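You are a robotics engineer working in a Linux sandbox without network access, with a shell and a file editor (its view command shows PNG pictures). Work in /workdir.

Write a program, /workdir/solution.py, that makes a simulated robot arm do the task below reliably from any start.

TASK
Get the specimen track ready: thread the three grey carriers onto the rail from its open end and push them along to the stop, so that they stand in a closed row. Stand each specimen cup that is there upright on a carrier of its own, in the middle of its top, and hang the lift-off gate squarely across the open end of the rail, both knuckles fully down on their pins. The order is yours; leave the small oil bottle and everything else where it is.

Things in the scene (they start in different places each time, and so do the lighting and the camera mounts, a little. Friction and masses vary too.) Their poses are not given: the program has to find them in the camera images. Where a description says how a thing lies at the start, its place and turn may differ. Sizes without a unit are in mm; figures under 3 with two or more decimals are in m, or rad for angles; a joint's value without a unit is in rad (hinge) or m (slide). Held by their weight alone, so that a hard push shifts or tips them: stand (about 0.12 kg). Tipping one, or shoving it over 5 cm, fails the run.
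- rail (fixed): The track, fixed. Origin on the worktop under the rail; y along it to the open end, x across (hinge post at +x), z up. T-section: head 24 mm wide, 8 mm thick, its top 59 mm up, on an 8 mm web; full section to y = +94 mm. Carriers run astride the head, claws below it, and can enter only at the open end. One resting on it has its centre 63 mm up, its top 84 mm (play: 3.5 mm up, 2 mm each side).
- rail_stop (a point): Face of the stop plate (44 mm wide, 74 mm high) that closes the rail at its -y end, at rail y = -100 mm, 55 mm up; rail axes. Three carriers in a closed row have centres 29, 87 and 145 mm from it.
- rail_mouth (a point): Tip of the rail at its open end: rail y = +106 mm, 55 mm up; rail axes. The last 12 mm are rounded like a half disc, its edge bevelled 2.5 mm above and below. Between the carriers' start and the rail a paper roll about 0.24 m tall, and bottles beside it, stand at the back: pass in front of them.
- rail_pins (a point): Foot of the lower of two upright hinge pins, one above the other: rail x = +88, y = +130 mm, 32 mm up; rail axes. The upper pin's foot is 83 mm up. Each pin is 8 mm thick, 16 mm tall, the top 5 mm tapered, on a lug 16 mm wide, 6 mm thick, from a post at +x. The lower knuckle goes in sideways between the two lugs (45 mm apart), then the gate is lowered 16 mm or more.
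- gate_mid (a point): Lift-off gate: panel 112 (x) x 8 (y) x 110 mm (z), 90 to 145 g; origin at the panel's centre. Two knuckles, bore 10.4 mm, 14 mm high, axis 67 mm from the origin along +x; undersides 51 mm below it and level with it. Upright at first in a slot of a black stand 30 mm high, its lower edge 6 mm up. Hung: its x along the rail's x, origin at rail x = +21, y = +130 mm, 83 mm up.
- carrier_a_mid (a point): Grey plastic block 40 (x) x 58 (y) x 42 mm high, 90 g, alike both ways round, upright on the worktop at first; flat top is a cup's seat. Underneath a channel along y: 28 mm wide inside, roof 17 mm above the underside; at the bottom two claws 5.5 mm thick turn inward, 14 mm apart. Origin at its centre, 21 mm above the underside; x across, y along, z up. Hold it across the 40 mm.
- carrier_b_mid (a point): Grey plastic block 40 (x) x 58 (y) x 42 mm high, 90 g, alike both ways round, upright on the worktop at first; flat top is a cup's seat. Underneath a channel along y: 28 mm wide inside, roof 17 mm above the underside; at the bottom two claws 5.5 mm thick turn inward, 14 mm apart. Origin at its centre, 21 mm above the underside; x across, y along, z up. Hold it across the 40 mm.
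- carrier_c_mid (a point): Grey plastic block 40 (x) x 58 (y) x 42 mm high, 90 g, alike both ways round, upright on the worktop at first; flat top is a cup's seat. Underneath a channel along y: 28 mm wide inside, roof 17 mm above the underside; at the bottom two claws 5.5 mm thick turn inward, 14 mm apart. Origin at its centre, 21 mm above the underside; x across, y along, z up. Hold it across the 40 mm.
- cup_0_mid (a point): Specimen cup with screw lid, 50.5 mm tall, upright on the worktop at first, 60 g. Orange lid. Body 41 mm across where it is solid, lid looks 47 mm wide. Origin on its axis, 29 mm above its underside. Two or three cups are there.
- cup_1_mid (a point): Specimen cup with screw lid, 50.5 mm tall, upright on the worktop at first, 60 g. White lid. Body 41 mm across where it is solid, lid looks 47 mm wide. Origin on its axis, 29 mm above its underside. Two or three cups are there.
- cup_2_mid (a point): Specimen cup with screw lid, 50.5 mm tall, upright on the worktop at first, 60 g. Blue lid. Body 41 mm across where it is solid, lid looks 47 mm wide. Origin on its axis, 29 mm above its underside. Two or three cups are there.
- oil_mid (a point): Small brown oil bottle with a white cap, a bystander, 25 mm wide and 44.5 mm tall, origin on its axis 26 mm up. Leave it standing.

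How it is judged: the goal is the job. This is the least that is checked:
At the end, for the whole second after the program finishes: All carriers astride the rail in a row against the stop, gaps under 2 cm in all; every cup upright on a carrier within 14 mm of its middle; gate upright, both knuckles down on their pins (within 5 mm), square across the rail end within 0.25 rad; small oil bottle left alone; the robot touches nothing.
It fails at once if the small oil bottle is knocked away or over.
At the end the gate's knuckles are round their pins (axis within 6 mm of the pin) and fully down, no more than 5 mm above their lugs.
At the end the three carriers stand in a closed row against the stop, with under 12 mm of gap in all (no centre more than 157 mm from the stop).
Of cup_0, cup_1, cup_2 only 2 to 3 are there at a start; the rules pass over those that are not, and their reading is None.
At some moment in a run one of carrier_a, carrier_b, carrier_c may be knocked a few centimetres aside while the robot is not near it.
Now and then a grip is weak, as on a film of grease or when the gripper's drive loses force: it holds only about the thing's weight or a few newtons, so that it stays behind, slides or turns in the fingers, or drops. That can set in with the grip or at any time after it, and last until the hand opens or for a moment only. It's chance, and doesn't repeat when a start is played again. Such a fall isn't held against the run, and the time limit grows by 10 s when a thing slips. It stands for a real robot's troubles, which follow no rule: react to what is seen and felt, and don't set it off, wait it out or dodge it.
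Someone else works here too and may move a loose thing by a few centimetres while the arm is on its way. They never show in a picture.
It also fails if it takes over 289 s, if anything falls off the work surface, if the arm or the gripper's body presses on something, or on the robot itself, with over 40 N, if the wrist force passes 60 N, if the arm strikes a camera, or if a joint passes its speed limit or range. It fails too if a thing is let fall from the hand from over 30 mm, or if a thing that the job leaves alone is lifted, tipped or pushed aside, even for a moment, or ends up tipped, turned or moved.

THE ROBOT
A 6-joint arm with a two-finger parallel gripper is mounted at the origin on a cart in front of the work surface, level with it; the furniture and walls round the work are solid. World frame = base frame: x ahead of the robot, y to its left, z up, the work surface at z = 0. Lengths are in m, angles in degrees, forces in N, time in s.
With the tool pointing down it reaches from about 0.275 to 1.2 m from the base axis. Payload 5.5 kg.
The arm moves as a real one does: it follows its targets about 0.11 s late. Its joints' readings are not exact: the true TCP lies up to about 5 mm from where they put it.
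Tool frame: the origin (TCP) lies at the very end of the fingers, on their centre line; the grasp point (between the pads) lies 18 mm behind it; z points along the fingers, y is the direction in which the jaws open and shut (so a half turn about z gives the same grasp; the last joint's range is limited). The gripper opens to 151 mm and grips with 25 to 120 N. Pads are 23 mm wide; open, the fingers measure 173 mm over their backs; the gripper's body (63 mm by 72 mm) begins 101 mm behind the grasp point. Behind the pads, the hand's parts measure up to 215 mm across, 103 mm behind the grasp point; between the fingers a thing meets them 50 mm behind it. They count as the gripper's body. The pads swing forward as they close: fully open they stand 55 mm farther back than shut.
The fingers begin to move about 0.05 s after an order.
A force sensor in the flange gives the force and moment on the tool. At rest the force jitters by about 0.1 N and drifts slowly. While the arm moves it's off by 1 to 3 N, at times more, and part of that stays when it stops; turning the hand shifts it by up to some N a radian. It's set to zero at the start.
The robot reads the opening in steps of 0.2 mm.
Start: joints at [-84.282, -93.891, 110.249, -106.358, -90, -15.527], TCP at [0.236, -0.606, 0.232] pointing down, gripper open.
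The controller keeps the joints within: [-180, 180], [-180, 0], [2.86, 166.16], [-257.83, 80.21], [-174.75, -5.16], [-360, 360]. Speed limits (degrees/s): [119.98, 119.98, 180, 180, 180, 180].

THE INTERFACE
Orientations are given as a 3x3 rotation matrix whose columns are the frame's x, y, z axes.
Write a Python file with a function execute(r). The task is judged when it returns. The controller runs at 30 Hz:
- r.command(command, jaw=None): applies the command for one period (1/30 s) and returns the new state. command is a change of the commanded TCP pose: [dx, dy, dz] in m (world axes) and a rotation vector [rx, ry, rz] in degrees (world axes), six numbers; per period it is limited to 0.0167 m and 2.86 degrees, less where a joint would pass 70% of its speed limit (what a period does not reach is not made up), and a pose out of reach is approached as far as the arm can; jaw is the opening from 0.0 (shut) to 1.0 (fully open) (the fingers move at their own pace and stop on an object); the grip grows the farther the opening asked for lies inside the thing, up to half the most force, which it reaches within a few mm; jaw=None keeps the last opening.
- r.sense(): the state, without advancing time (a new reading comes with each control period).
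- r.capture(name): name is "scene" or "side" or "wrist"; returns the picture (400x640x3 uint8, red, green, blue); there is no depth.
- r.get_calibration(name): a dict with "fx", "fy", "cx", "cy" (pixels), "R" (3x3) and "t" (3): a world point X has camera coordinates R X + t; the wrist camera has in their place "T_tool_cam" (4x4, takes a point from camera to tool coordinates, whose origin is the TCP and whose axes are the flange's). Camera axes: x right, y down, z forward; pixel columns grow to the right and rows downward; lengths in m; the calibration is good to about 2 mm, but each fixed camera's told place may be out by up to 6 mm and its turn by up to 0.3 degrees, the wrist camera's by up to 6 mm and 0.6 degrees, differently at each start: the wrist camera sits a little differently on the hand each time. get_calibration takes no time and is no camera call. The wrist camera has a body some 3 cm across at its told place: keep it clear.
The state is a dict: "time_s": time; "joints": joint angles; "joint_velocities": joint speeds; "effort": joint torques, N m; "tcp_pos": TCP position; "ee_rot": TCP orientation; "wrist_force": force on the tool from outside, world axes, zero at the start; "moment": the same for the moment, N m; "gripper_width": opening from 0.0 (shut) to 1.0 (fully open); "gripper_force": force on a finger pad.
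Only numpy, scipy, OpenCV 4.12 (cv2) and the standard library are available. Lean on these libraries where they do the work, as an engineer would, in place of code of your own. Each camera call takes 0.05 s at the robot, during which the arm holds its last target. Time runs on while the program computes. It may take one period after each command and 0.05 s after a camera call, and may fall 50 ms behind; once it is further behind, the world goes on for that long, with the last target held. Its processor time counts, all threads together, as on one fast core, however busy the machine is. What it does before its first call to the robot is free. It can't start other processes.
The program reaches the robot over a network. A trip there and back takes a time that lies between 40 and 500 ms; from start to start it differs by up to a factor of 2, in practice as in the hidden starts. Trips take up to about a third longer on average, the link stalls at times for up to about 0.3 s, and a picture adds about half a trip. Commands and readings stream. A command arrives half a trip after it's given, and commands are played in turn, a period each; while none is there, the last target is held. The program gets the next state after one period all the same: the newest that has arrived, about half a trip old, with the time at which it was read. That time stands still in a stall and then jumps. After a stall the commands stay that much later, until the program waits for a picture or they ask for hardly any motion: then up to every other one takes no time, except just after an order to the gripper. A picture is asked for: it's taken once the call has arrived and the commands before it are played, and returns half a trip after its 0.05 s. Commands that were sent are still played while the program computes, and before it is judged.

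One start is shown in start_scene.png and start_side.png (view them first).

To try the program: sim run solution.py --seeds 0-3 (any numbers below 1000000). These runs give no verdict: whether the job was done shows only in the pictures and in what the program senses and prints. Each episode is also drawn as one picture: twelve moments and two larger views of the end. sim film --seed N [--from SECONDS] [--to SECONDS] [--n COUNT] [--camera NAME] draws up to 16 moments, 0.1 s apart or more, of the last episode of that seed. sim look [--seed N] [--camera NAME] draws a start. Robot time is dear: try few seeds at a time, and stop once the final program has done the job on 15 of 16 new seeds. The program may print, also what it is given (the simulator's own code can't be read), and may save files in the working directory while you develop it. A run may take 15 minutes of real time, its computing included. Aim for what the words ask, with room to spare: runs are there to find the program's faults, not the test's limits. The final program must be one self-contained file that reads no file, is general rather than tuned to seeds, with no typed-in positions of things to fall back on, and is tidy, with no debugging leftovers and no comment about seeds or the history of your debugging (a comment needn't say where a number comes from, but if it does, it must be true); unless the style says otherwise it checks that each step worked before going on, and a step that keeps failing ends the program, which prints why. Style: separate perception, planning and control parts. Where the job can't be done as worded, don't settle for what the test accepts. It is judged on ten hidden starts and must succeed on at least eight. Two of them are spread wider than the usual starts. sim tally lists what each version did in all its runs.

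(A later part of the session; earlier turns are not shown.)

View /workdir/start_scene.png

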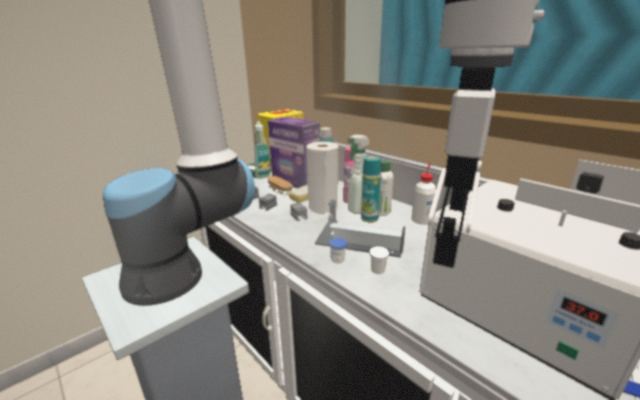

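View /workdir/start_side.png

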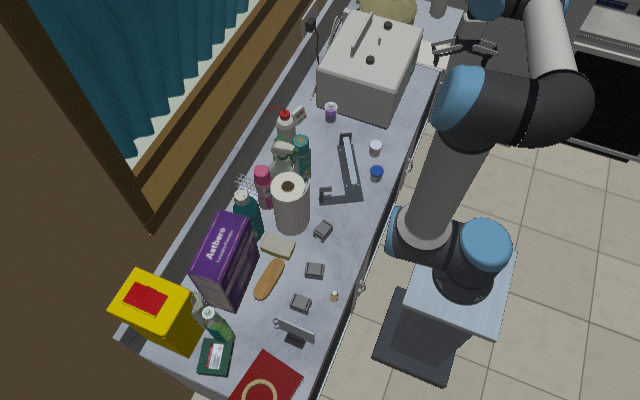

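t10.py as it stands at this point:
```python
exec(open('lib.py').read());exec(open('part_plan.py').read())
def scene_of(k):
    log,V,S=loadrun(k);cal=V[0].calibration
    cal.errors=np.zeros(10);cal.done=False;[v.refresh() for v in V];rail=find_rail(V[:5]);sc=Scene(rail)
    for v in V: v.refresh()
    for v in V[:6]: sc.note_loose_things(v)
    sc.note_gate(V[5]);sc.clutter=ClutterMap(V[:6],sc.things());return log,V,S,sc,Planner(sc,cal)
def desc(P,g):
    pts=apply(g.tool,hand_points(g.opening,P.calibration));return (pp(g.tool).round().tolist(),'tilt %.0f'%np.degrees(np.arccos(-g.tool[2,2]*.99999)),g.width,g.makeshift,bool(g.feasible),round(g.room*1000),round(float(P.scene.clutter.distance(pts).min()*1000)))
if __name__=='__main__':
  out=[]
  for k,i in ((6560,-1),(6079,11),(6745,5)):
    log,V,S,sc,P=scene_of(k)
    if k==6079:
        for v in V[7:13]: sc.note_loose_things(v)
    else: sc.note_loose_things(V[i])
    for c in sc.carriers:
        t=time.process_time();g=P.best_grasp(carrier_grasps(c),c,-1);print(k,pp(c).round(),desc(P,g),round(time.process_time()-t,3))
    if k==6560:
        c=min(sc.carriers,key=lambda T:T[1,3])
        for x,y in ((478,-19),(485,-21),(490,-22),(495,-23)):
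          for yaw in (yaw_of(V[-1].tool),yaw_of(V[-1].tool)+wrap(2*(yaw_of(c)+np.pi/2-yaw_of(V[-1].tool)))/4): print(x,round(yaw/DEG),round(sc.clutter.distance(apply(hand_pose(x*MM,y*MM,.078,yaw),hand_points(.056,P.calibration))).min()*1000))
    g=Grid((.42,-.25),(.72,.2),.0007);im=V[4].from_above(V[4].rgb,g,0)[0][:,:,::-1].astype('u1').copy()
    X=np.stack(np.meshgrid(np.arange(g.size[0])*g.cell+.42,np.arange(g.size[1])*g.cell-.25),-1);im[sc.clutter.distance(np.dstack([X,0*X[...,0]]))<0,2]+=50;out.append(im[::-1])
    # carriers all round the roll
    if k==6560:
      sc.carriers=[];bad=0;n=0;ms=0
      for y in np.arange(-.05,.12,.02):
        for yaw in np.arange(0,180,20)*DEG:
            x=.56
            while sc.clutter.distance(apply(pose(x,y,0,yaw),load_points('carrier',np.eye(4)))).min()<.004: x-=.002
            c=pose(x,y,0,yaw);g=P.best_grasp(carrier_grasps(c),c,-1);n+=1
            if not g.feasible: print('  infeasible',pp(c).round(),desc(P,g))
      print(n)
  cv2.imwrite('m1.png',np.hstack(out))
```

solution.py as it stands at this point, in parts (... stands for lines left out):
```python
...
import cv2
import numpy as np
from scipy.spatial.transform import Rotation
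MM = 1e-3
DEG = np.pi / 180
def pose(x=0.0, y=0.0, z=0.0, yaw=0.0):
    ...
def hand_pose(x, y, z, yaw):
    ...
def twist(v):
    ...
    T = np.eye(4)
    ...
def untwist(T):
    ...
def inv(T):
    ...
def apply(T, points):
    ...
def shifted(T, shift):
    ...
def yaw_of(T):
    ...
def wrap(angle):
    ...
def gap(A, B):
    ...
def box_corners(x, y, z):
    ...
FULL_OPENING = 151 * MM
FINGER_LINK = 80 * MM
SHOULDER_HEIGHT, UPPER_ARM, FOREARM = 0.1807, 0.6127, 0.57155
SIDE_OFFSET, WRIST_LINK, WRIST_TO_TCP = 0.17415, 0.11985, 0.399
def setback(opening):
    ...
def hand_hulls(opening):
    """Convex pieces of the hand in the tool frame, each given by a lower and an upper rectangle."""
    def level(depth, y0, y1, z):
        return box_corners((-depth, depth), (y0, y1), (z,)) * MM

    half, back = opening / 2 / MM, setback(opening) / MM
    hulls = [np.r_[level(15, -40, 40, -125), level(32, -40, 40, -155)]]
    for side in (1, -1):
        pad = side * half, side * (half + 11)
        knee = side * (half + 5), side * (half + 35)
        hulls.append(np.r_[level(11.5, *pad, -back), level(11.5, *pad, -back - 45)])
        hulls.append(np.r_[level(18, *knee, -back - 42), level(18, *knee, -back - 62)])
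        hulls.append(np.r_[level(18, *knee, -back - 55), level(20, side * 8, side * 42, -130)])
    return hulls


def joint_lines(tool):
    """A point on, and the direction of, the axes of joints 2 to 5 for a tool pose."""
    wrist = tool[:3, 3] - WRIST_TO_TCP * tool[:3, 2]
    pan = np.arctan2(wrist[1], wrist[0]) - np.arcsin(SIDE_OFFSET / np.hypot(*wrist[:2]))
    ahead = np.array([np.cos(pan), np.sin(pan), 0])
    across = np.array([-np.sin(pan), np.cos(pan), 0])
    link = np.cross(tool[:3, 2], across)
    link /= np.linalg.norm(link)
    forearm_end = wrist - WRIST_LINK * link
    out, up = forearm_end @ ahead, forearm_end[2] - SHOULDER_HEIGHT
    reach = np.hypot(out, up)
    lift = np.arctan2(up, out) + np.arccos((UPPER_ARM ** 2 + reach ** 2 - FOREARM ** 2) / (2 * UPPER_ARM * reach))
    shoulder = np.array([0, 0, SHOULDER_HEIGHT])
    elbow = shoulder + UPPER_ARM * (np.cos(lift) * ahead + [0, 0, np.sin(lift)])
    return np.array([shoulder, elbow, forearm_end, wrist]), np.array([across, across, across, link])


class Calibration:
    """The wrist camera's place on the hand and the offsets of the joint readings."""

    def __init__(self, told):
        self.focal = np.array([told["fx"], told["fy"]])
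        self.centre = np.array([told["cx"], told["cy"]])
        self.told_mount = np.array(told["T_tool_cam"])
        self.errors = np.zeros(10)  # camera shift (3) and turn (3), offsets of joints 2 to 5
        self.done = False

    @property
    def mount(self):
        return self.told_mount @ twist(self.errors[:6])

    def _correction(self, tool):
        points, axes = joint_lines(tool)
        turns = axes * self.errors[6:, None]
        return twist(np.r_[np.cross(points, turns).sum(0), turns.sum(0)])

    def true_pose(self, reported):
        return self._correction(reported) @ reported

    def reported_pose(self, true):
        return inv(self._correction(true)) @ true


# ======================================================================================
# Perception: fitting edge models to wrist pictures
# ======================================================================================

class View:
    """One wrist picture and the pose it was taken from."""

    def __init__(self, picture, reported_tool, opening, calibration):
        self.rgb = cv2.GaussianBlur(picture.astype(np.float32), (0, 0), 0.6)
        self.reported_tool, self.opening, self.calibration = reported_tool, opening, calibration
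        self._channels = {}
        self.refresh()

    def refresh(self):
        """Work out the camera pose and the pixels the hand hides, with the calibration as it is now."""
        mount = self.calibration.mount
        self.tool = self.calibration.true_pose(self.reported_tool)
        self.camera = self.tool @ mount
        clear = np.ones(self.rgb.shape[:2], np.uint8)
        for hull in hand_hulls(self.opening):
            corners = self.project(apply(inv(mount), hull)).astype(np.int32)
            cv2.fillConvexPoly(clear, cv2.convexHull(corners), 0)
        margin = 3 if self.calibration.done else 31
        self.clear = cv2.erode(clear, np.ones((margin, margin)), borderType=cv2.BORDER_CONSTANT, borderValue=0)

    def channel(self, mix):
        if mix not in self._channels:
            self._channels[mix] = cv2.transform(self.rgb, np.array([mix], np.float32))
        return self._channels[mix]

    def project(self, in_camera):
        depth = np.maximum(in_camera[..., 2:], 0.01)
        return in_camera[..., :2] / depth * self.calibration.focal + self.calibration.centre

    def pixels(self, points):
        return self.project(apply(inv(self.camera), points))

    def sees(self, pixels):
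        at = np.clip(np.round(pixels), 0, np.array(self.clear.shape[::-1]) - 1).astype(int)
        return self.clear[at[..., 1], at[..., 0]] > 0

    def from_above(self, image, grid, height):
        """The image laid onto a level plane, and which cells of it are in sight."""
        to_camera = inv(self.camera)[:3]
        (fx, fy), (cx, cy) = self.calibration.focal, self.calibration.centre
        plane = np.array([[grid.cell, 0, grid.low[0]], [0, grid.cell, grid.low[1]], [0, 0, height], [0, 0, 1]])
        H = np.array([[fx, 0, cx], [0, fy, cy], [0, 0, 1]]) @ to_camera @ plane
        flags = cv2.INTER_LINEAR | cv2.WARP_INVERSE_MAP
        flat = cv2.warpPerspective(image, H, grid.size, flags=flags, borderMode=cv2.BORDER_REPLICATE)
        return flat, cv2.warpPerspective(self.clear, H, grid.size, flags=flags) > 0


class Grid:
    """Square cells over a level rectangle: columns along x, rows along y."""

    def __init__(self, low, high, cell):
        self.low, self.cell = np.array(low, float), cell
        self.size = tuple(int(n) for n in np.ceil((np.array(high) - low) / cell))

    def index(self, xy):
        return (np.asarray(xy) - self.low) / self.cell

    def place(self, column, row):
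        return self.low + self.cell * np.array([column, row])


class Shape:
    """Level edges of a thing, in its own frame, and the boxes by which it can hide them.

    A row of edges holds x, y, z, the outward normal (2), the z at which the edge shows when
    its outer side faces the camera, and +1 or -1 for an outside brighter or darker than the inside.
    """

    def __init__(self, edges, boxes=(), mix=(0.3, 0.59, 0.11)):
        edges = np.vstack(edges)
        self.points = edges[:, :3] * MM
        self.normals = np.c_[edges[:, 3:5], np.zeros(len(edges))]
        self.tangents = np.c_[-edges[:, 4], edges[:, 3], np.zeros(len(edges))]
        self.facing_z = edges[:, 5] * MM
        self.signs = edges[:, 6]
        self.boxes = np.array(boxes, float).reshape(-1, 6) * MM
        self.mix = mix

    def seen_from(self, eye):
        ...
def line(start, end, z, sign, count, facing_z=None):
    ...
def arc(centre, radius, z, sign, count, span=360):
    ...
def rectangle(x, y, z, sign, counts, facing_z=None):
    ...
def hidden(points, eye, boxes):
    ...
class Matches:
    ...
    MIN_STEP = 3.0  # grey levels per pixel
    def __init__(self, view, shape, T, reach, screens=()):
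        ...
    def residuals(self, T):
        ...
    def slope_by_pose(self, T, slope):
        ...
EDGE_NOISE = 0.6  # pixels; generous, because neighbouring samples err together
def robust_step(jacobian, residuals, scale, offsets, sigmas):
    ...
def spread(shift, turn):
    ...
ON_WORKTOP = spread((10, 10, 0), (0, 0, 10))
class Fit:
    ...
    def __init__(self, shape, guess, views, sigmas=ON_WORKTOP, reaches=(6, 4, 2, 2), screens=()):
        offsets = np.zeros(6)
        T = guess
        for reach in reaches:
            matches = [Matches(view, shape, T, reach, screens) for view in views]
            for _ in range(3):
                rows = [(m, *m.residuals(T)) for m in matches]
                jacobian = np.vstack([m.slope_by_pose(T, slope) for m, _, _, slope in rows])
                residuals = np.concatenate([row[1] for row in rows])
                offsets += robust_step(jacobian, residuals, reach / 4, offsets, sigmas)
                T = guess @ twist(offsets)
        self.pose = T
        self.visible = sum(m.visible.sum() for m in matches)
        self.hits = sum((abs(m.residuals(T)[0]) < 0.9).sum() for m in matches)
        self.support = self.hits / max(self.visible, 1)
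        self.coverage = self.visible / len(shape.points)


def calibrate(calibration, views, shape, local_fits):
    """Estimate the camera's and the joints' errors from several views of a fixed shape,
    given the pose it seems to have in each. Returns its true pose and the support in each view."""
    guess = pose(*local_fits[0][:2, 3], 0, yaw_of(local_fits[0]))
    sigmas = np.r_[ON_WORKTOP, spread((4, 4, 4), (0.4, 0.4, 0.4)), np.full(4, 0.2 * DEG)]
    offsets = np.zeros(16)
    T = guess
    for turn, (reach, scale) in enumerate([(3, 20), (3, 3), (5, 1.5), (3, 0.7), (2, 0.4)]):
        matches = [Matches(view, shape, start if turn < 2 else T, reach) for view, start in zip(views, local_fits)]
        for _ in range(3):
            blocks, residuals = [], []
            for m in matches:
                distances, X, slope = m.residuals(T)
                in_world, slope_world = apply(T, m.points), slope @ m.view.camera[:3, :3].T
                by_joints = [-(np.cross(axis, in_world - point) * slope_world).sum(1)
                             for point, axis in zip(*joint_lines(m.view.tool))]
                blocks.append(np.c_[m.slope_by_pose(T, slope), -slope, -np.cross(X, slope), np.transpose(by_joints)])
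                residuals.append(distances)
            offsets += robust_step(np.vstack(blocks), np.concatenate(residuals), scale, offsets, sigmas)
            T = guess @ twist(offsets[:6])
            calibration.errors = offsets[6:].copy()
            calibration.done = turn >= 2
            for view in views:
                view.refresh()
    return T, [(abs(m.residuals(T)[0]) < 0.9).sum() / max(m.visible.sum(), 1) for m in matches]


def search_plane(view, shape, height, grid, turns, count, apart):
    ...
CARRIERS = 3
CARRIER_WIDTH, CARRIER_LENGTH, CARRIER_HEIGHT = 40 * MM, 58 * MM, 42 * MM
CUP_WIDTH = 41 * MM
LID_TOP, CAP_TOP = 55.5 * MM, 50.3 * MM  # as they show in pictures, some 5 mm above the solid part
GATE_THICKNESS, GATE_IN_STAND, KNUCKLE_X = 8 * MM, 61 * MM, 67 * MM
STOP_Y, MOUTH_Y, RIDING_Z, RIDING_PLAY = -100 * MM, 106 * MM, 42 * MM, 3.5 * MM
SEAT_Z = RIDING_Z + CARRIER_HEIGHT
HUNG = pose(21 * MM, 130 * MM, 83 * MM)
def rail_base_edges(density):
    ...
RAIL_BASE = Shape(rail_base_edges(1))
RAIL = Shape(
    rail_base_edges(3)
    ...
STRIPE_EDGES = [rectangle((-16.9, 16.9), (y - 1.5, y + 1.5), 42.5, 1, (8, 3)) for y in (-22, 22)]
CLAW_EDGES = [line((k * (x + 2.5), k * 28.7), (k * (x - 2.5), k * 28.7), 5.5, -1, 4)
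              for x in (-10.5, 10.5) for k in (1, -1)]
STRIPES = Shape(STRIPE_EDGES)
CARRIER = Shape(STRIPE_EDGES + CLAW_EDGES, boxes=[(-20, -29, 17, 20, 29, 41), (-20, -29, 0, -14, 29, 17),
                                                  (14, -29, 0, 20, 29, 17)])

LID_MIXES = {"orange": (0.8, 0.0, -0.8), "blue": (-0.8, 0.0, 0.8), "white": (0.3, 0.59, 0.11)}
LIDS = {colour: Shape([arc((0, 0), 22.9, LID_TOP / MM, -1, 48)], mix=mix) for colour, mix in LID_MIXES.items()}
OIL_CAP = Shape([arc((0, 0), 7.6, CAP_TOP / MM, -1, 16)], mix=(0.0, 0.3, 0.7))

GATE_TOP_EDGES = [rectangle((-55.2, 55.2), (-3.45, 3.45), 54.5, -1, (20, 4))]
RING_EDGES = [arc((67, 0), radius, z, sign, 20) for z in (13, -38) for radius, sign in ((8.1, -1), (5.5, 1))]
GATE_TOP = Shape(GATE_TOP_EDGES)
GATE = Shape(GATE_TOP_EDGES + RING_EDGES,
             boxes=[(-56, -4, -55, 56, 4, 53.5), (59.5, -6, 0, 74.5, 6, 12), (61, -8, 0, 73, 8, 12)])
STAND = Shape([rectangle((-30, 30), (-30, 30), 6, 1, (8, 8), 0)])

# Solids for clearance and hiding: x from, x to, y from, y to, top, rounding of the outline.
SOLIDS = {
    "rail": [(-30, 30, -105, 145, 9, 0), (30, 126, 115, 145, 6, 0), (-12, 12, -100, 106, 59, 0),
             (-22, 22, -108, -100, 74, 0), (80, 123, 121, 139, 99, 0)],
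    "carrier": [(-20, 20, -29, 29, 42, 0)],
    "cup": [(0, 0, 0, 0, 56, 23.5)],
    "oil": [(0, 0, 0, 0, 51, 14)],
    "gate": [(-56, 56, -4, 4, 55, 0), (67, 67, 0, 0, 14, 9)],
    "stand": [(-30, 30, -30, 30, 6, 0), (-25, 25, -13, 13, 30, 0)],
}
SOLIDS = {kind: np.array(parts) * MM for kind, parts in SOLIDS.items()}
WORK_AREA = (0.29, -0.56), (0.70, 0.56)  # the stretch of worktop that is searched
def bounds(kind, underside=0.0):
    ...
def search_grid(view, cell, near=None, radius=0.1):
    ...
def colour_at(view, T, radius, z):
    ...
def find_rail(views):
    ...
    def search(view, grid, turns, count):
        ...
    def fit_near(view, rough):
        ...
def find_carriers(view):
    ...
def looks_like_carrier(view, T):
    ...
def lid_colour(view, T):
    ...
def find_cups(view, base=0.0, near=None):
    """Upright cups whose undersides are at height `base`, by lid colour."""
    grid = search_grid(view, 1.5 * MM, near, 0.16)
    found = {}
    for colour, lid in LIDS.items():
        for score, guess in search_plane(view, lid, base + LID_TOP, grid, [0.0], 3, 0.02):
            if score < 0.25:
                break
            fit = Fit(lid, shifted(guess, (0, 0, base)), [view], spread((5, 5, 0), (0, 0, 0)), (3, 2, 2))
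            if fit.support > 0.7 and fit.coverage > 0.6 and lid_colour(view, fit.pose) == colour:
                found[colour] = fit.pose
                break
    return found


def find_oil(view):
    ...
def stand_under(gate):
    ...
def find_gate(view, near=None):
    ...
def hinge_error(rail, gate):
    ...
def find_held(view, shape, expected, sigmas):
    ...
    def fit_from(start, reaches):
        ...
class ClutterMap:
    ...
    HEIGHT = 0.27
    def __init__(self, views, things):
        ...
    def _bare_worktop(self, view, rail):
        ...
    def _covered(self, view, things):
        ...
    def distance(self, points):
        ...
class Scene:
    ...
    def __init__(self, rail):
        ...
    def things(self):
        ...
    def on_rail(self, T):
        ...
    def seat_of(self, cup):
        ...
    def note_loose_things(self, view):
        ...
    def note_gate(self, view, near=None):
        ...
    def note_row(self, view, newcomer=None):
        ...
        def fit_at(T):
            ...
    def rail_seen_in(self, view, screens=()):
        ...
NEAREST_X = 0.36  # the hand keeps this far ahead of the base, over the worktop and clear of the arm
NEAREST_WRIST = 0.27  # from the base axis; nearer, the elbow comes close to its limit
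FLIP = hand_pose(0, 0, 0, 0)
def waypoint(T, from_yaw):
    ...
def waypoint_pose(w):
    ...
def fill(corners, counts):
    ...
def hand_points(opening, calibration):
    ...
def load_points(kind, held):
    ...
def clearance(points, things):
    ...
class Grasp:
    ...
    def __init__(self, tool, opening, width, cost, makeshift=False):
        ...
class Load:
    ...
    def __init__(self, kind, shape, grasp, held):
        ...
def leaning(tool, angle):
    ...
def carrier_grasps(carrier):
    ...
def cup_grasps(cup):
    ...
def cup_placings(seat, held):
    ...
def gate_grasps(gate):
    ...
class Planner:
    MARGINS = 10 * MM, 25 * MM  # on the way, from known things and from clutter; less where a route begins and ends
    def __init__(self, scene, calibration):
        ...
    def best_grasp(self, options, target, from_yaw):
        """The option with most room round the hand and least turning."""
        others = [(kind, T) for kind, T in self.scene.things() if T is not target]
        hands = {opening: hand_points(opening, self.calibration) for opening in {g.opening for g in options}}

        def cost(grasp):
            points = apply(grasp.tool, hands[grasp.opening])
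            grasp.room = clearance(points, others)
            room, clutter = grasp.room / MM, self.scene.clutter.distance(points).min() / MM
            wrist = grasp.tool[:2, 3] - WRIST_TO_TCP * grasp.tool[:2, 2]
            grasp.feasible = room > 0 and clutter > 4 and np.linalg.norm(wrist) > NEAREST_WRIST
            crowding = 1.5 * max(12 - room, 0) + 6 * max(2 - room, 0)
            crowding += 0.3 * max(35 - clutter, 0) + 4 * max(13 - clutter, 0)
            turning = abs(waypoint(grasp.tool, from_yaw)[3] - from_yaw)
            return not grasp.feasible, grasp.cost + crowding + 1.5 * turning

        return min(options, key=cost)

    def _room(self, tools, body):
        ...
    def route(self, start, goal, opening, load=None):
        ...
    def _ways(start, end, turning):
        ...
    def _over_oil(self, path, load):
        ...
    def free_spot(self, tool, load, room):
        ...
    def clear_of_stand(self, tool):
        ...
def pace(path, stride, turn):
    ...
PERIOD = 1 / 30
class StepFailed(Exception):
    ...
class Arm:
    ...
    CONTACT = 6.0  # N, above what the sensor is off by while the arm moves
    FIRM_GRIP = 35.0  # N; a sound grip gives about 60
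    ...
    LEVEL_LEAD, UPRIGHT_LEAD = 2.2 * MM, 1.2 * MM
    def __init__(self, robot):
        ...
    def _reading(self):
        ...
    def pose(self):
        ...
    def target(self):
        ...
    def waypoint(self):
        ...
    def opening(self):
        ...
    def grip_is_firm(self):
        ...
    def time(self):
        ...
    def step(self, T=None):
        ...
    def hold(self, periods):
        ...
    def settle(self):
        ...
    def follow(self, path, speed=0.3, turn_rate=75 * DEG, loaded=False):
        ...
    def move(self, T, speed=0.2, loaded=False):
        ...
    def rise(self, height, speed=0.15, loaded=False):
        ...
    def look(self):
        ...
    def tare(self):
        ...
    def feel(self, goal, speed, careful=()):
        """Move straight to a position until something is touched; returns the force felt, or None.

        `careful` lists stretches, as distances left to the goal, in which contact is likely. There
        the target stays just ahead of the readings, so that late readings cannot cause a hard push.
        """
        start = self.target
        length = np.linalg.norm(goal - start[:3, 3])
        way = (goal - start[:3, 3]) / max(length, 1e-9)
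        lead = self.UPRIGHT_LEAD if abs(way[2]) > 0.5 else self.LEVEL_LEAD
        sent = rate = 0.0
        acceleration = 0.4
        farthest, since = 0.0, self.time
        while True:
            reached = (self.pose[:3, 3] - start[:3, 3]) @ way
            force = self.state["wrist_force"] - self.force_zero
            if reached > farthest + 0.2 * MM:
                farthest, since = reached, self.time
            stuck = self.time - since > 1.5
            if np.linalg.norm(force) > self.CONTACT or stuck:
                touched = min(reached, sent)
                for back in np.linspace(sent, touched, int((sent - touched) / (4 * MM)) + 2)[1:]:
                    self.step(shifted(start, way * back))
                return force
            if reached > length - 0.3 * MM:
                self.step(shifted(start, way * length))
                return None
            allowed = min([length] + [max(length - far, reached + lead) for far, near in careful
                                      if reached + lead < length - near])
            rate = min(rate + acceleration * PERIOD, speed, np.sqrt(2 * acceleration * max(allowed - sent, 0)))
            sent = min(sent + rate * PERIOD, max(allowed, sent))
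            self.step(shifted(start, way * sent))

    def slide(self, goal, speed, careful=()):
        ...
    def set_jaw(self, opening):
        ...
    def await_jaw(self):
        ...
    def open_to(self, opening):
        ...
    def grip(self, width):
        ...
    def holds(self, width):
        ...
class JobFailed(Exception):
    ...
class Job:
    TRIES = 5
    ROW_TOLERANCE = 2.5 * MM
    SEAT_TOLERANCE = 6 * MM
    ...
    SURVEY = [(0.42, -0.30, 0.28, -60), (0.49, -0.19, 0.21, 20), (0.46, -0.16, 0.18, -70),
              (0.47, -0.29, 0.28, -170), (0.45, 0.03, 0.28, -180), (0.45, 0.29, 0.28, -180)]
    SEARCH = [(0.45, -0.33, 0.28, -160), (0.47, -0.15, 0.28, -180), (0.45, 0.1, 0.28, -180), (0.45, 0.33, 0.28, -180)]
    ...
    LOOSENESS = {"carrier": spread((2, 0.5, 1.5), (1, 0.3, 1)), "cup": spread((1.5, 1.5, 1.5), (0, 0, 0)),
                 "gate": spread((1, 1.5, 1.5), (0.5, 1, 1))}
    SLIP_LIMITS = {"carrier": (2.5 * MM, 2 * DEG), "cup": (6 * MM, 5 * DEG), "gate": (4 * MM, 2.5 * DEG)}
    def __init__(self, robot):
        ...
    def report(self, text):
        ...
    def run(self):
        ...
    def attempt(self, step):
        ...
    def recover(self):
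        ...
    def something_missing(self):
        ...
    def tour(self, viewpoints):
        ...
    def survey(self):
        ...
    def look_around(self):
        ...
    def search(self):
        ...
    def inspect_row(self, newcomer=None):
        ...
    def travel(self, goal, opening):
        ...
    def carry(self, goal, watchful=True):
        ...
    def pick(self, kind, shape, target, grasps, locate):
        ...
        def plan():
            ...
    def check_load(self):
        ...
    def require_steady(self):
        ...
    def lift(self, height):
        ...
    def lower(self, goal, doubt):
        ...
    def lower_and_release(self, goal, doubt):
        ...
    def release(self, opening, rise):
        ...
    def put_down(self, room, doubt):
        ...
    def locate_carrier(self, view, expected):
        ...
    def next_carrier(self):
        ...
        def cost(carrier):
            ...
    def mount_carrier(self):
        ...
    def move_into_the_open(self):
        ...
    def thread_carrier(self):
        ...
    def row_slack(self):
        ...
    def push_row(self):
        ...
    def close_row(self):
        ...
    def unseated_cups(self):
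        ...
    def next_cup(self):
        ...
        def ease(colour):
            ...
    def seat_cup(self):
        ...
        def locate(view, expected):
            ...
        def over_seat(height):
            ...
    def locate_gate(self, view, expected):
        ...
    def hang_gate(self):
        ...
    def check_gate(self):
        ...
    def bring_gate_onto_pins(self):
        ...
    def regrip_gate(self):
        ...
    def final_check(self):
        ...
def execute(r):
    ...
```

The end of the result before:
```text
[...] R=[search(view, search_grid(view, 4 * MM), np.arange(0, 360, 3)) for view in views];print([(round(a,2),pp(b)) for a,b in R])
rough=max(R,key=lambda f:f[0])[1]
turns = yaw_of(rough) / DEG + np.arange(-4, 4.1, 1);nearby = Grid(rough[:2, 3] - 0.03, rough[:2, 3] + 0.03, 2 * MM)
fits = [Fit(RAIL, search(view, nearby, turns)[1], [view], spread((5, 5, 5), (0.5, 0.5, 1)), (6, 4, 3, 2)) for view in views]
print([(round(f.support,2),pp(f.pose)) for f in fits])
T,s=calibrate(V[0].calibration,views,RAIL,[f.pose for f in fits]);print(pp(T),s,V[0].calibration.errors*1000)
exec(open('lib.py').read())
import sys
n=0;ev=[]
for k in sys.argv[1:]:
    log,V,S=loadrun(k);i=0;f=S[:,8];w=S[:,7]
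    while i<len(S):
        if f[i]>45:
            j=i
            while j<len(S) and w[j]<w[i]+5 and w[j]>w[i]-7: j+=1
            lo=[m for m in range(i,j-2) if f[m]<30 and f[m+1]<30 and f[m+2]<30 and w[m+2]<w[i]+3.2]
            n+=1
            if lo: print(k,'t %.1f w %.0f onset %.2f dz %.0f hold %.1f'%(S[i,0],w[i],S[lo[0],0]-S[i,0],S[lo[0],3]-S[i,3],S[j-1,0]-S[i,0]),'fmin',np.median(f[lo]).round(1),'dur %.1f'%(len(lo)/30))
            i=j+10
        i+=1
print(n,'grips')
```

```bash
cd /workdir && cp solution.py solution_v13.txt && mkdir -p bak && cp part_*.py bak/ && python3 - <<'E'
import re
def sub(f,a,b):
    s=open(f).read();assert s.count(a)==1,(f,a,s.count(a));open(f,'w').write(s.replace(a,b))
sub('part_fit.py','''    its outer side faces the camera, and +1 or -1 for an outside brighter or darker than the inside.
    """

    def __init__(self, edges, boxes=(), mix=(0.3, 0.59, 0.11)):''','''    its outer side faces the camera, and +1 or -1 for an outside brighter or darker than the inside.
    The edges are looked for in a `mix` of red, green and blue, and met if within `slack` pixels.
    """

    def __init__(self, edges, boxes=(), mix=(0.3, 0.59, 0.11), slack=0.9):''')
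sub('part_fit.py','        self.mix = mix\n','        self.mix, self.slack = mix, slack\n')
sub('part_fit.py','(abs(m.residuals(T)[0]) < 0.9).sum() for m in matches)','(abs(m.residuals(T)[0]) < shape.slack).sum() for m in matches)')
sub('part_fit.py','[(abs(m.residuals(T)[0]) < 0.9).sum() / max','[(abs(m.residuals(T)[0]) < shape.slack).sum() / max')
sub('part_det.py','''LIDS = {colour: Shape([arc((0, 0), 22.9, LID_TOP / MM, -1, 48)], mix=mix) for colour, mix in LID_MIXES.items()}''',
'''LIDS = {colour: Shape([arc((0, 0), 22.9 if colour == "white" else 23.3, LID_TOP / MM, -1, 48)], mix=mix, slack=1.3)
        for colour, mix in LID_MIXES.items()}''')
sub('part_det.py','if fit.support > 0.7 and fit.coverage > 0.6 and lid_colour','if fit.support > 0.62 and fit.coverage > 0.6 and lid_colour')
sub('part_det.py','''GATE_TOP_EDGES = [rectangle((-55.2, 55.2), (-3.45, 3.45), 54.5, -1, (20, 4))]
''','')
sub('part_det.py','''GATE_TOP = Shape(GATE_TOP_EDGES)
GATE = Shape(GATE_TOP_EDGES + RING_EDGES,
             boxes=[(-56, -4, -55, 56, 4, 53.5), (59.5, -6, 0, 74.5, 6, 12), (61, -8, 0, 73, 8, 12)])''',
'''GATE_TOP = Shape([rectangle((-55.2, 55.2), (-3.45, 3.45), 54.5, -1, (20, 4))])
GATE = Shape([rectangle((-55.2, 55.2), (-3.45, 3.45), 54.5, -1, (10, 4))] + RING_EDGES, slack=1.3,
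             boxes=[(-56, -4, -55, 56, 4, 53.5), (59.5, -6, 0, 74.5, 6, 12), (61, -8, 0, 73, 8, 12)])''')
sub('part_rob.py','level(15, -40, 40, -125)','level(13, -40, 40, -130)')
sub('part_plan.py','''        """The option with most room round the hand and least turning."""''','''        """The option with most room round the hand and least turning.

        Clutter, which may be flat for all that is known, rules an option out only where there is a choice.
        """''')
sub('part_plan.py','''            grasp.feasible = room > 0 and clutter > 4 and np.linalg.norm(wrist) > NEAREST_WRIST''',
'''            grasp.feasible = room > 0 and (clutter > 4 or len(options) == 1) and np.linalg.norm(wrist) > NEAREST_WRIST''')
sub('part_ctl.py','''            if np.linalg.norm(force) > self.CONTACT or stuck:''','''            resisting = force - max(force @ way, 0) * way  # a push from behind is a contact being left
            if np.linalg.norm(resisting) > self.CONTACT or stuck:''')
sub('part_ctl.py','''                return force
''','''                return resisting
''')
E
cat > t13.py <<'E'
exec(open('t10.py').read().split("if __name__")[0])
import sys
for k in (9706,3530,589,5649,8299,1794,3561,5812,2524,8639):
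    log,V,S,sc,P=scene_of(k)
    r=[]
    for i,v in enumerate(V[:6]):
        r.append(''.join(c[0] for c in find_cups(v)))
    print(k,len(sc.carriers),sorted(sc.cups),r,'gate',None if sc.gate is None else pp(sc.gate).round())
    o=[]
    for i,e,h in log['ev']:
        v=V[i];sh=GATE if v.opening<.02 else None
        if sh is None: continue
        sig=spread((1, 1.5, 1.5), (0.5, 1, 1));H=find_held(v,GATE,e,sig);F=Fit(GATE,v.tool@e,[v],sig,(4,3,2,2))
        o.append((i,round(F.support,2),round(F.coverage,2),None if H is None else np.round(untwist(inv(e)@H)/np.r_[[MM]*3,[DEG]*3],1).tolist()))
    for x in o: print('    ',x)
E
python3 t13.py
```

```text
9706 3 ['blue', 'orange'] ['ob', 'ob', 'o', 'ob', 'o', ''] gate [459. 406.  61.  -7.]
3530 3 ['blue', 'orange', 'white'] ['ow', 'ob', 'o', 'obw', 'o', ''] gate [415. 364.  61.   5.]
     (31, np.float64(0.97), np.float64(0.68), [0.2, 0.2, -0.6, -0.1, 0.1, 0.1])
     (32, np.float64(0.92), np.float64(0.69), [0.2, 0.1, -0.6, -0.2, 0.0, 0.1])
     (33, np.float64(0.77), np.float64(0.69), [0.1, 0.4, -0.8, 0.1, -0.1, -0.1])
589 3 ['blue', 'orange', 'white'] ['obw', 'obw', 'w', 'obw', 'w', ''] gate [426. 390.  61.  13.]
     (43, np.float64(0.91), np.float64(0.7), [0.6, 0.3, 2.6, 0.0, 0.4, 0.0])
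     (44, np.float64(0.95), np.float64(0.7), [0.5, 0.3, 2.6, -0.1, 0.5, 0.1])
     (45, np.float64(0.79), np.float64(0.7), [0.2, 0.3, 2.1, 0.0, 0.6, -0.0])
5649 3 ['orange', 'white'] ['ow', 'ow', 'o', 'ow', 'o', ''] gate [402. 338.  61. -11.]
     (29, np.float64(0.9), np.float64(0.64), [0.2, 0.4, 0.4, -0.1, 0.3, 0.1])
     (30, np.float64(0.91), np.float64(0.64), [0.2, 0.4, 0.4, -0.1, 0.3, 0.1])
     (31, np.float64(0.71), np.float64(0.65), [0.0, 0.6, 0.3, 0.0, 0.2, -0.1])
8299 3 ['blue', 'orange'] ['ob', 'ob', 'b', 'ob', 'b', ''] gate [454. 398.  61.  -7.]
     (33, np.float64(0.93), np.float64(0.7), [0.3, 0.2, 2.1, -0.0, 0.4, 0.3])
     (34, np.float64(0.83), np.float64(0.7), [0.2, 0.1, 2.0, 0.0, 0.4, 0.4])
     (35, np.float64(0.71), np.float64(0.7), [-0.0, 0.2, 1.8, 0.2, 0.4, 0.3])
1794 3 ['blue', 'orange', 'white'] ['obw', 'obw', 'w', 'obw', 'w', ''] gate [439. 401.  61.   4.]
     (32, np.float64(0.97), np.float64(0.71), [0.4, 0.6, 1.4, -0.1, 0.1, 0.0])
     (33, np.float64(0.92), np.float64(0.69), [0.1, 0.4, 0.7, -0.2, 0.2, 0.2])
     (34, np.float64(0.76), np.float64(0.72), [0.3, 0.4, 1.4, -0.2, 0.1, 0.1])
3561 3 ['orange', 'white'] ['ow', 'w', '', 'ow', 'w', ''] gate [435. 351.  61.  13.]
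     (36, np.float64(0.86), np.float64(0.65), [0.3, 0.1, 0.2, -0.1, 0.2, 0.1])
     (37, np.float64(0.94), np.float64(0.65), [0.2, 0.1, 0.6, -0.2, 0.2, 0.1])
     (38, np.float64(0.83), np.float64(0.65), [0.0, 0.1, 0.2, -0.2, 0.3, 0.0])
5812 3 ['blue', 'orange', 'white'] ['obw', 'bw', 'w', 'obw', 'bw', ''] gate [470. 388.  61.  16.]
     (40, np.float64(0.97), np.float64(0.64), [0.3, 0.2, 0.4, -0.0, 0.3, -0.0])
     (41, np.float64(0.89), np.float64(0.65), [0.3, 0.2, 0.4, -0.1, 0.3, 0.0])
     (42, np.float64(0.44), np.float64(0.65), None)
2524 3 ['orange', 'white'] ['ow', 'ow', 'o', 'ow', 'o', ''] gate [397. 396.  61. -21.]
     (32, np.float64(0.93), np.float64(0.64), [-0.1, 0.5, 0.2, -0.3, 0.3, -0.0])
     (33, np.float64(0.9), np.float64(0.64), [-0.0, -0.1, 0.4, -0.1, 0.0, 0.2])
     (34, np.float64(0.83), np.float64(0.6), [-0.1, 0.0, 0.5, -0.0, 0.1, -0.1])
8639 3 ['orange', 'white'] ['ow', 'ow', 'o', 'ow', 'ow', ''] gate [455. 390.  61. -15.]
     (31, np.float64(0.87), np.float64(0.65), [0.2, 0.3, 0.0, -0.1, 0.3, 0.0])
     (32, np.float64(0.91), np.float64(0.65), [-0.0, -0.0, 0.6, -0.1, 0.1, 0.1])
     (33, np.float64(0.16), np.float64(0.65), None)
```

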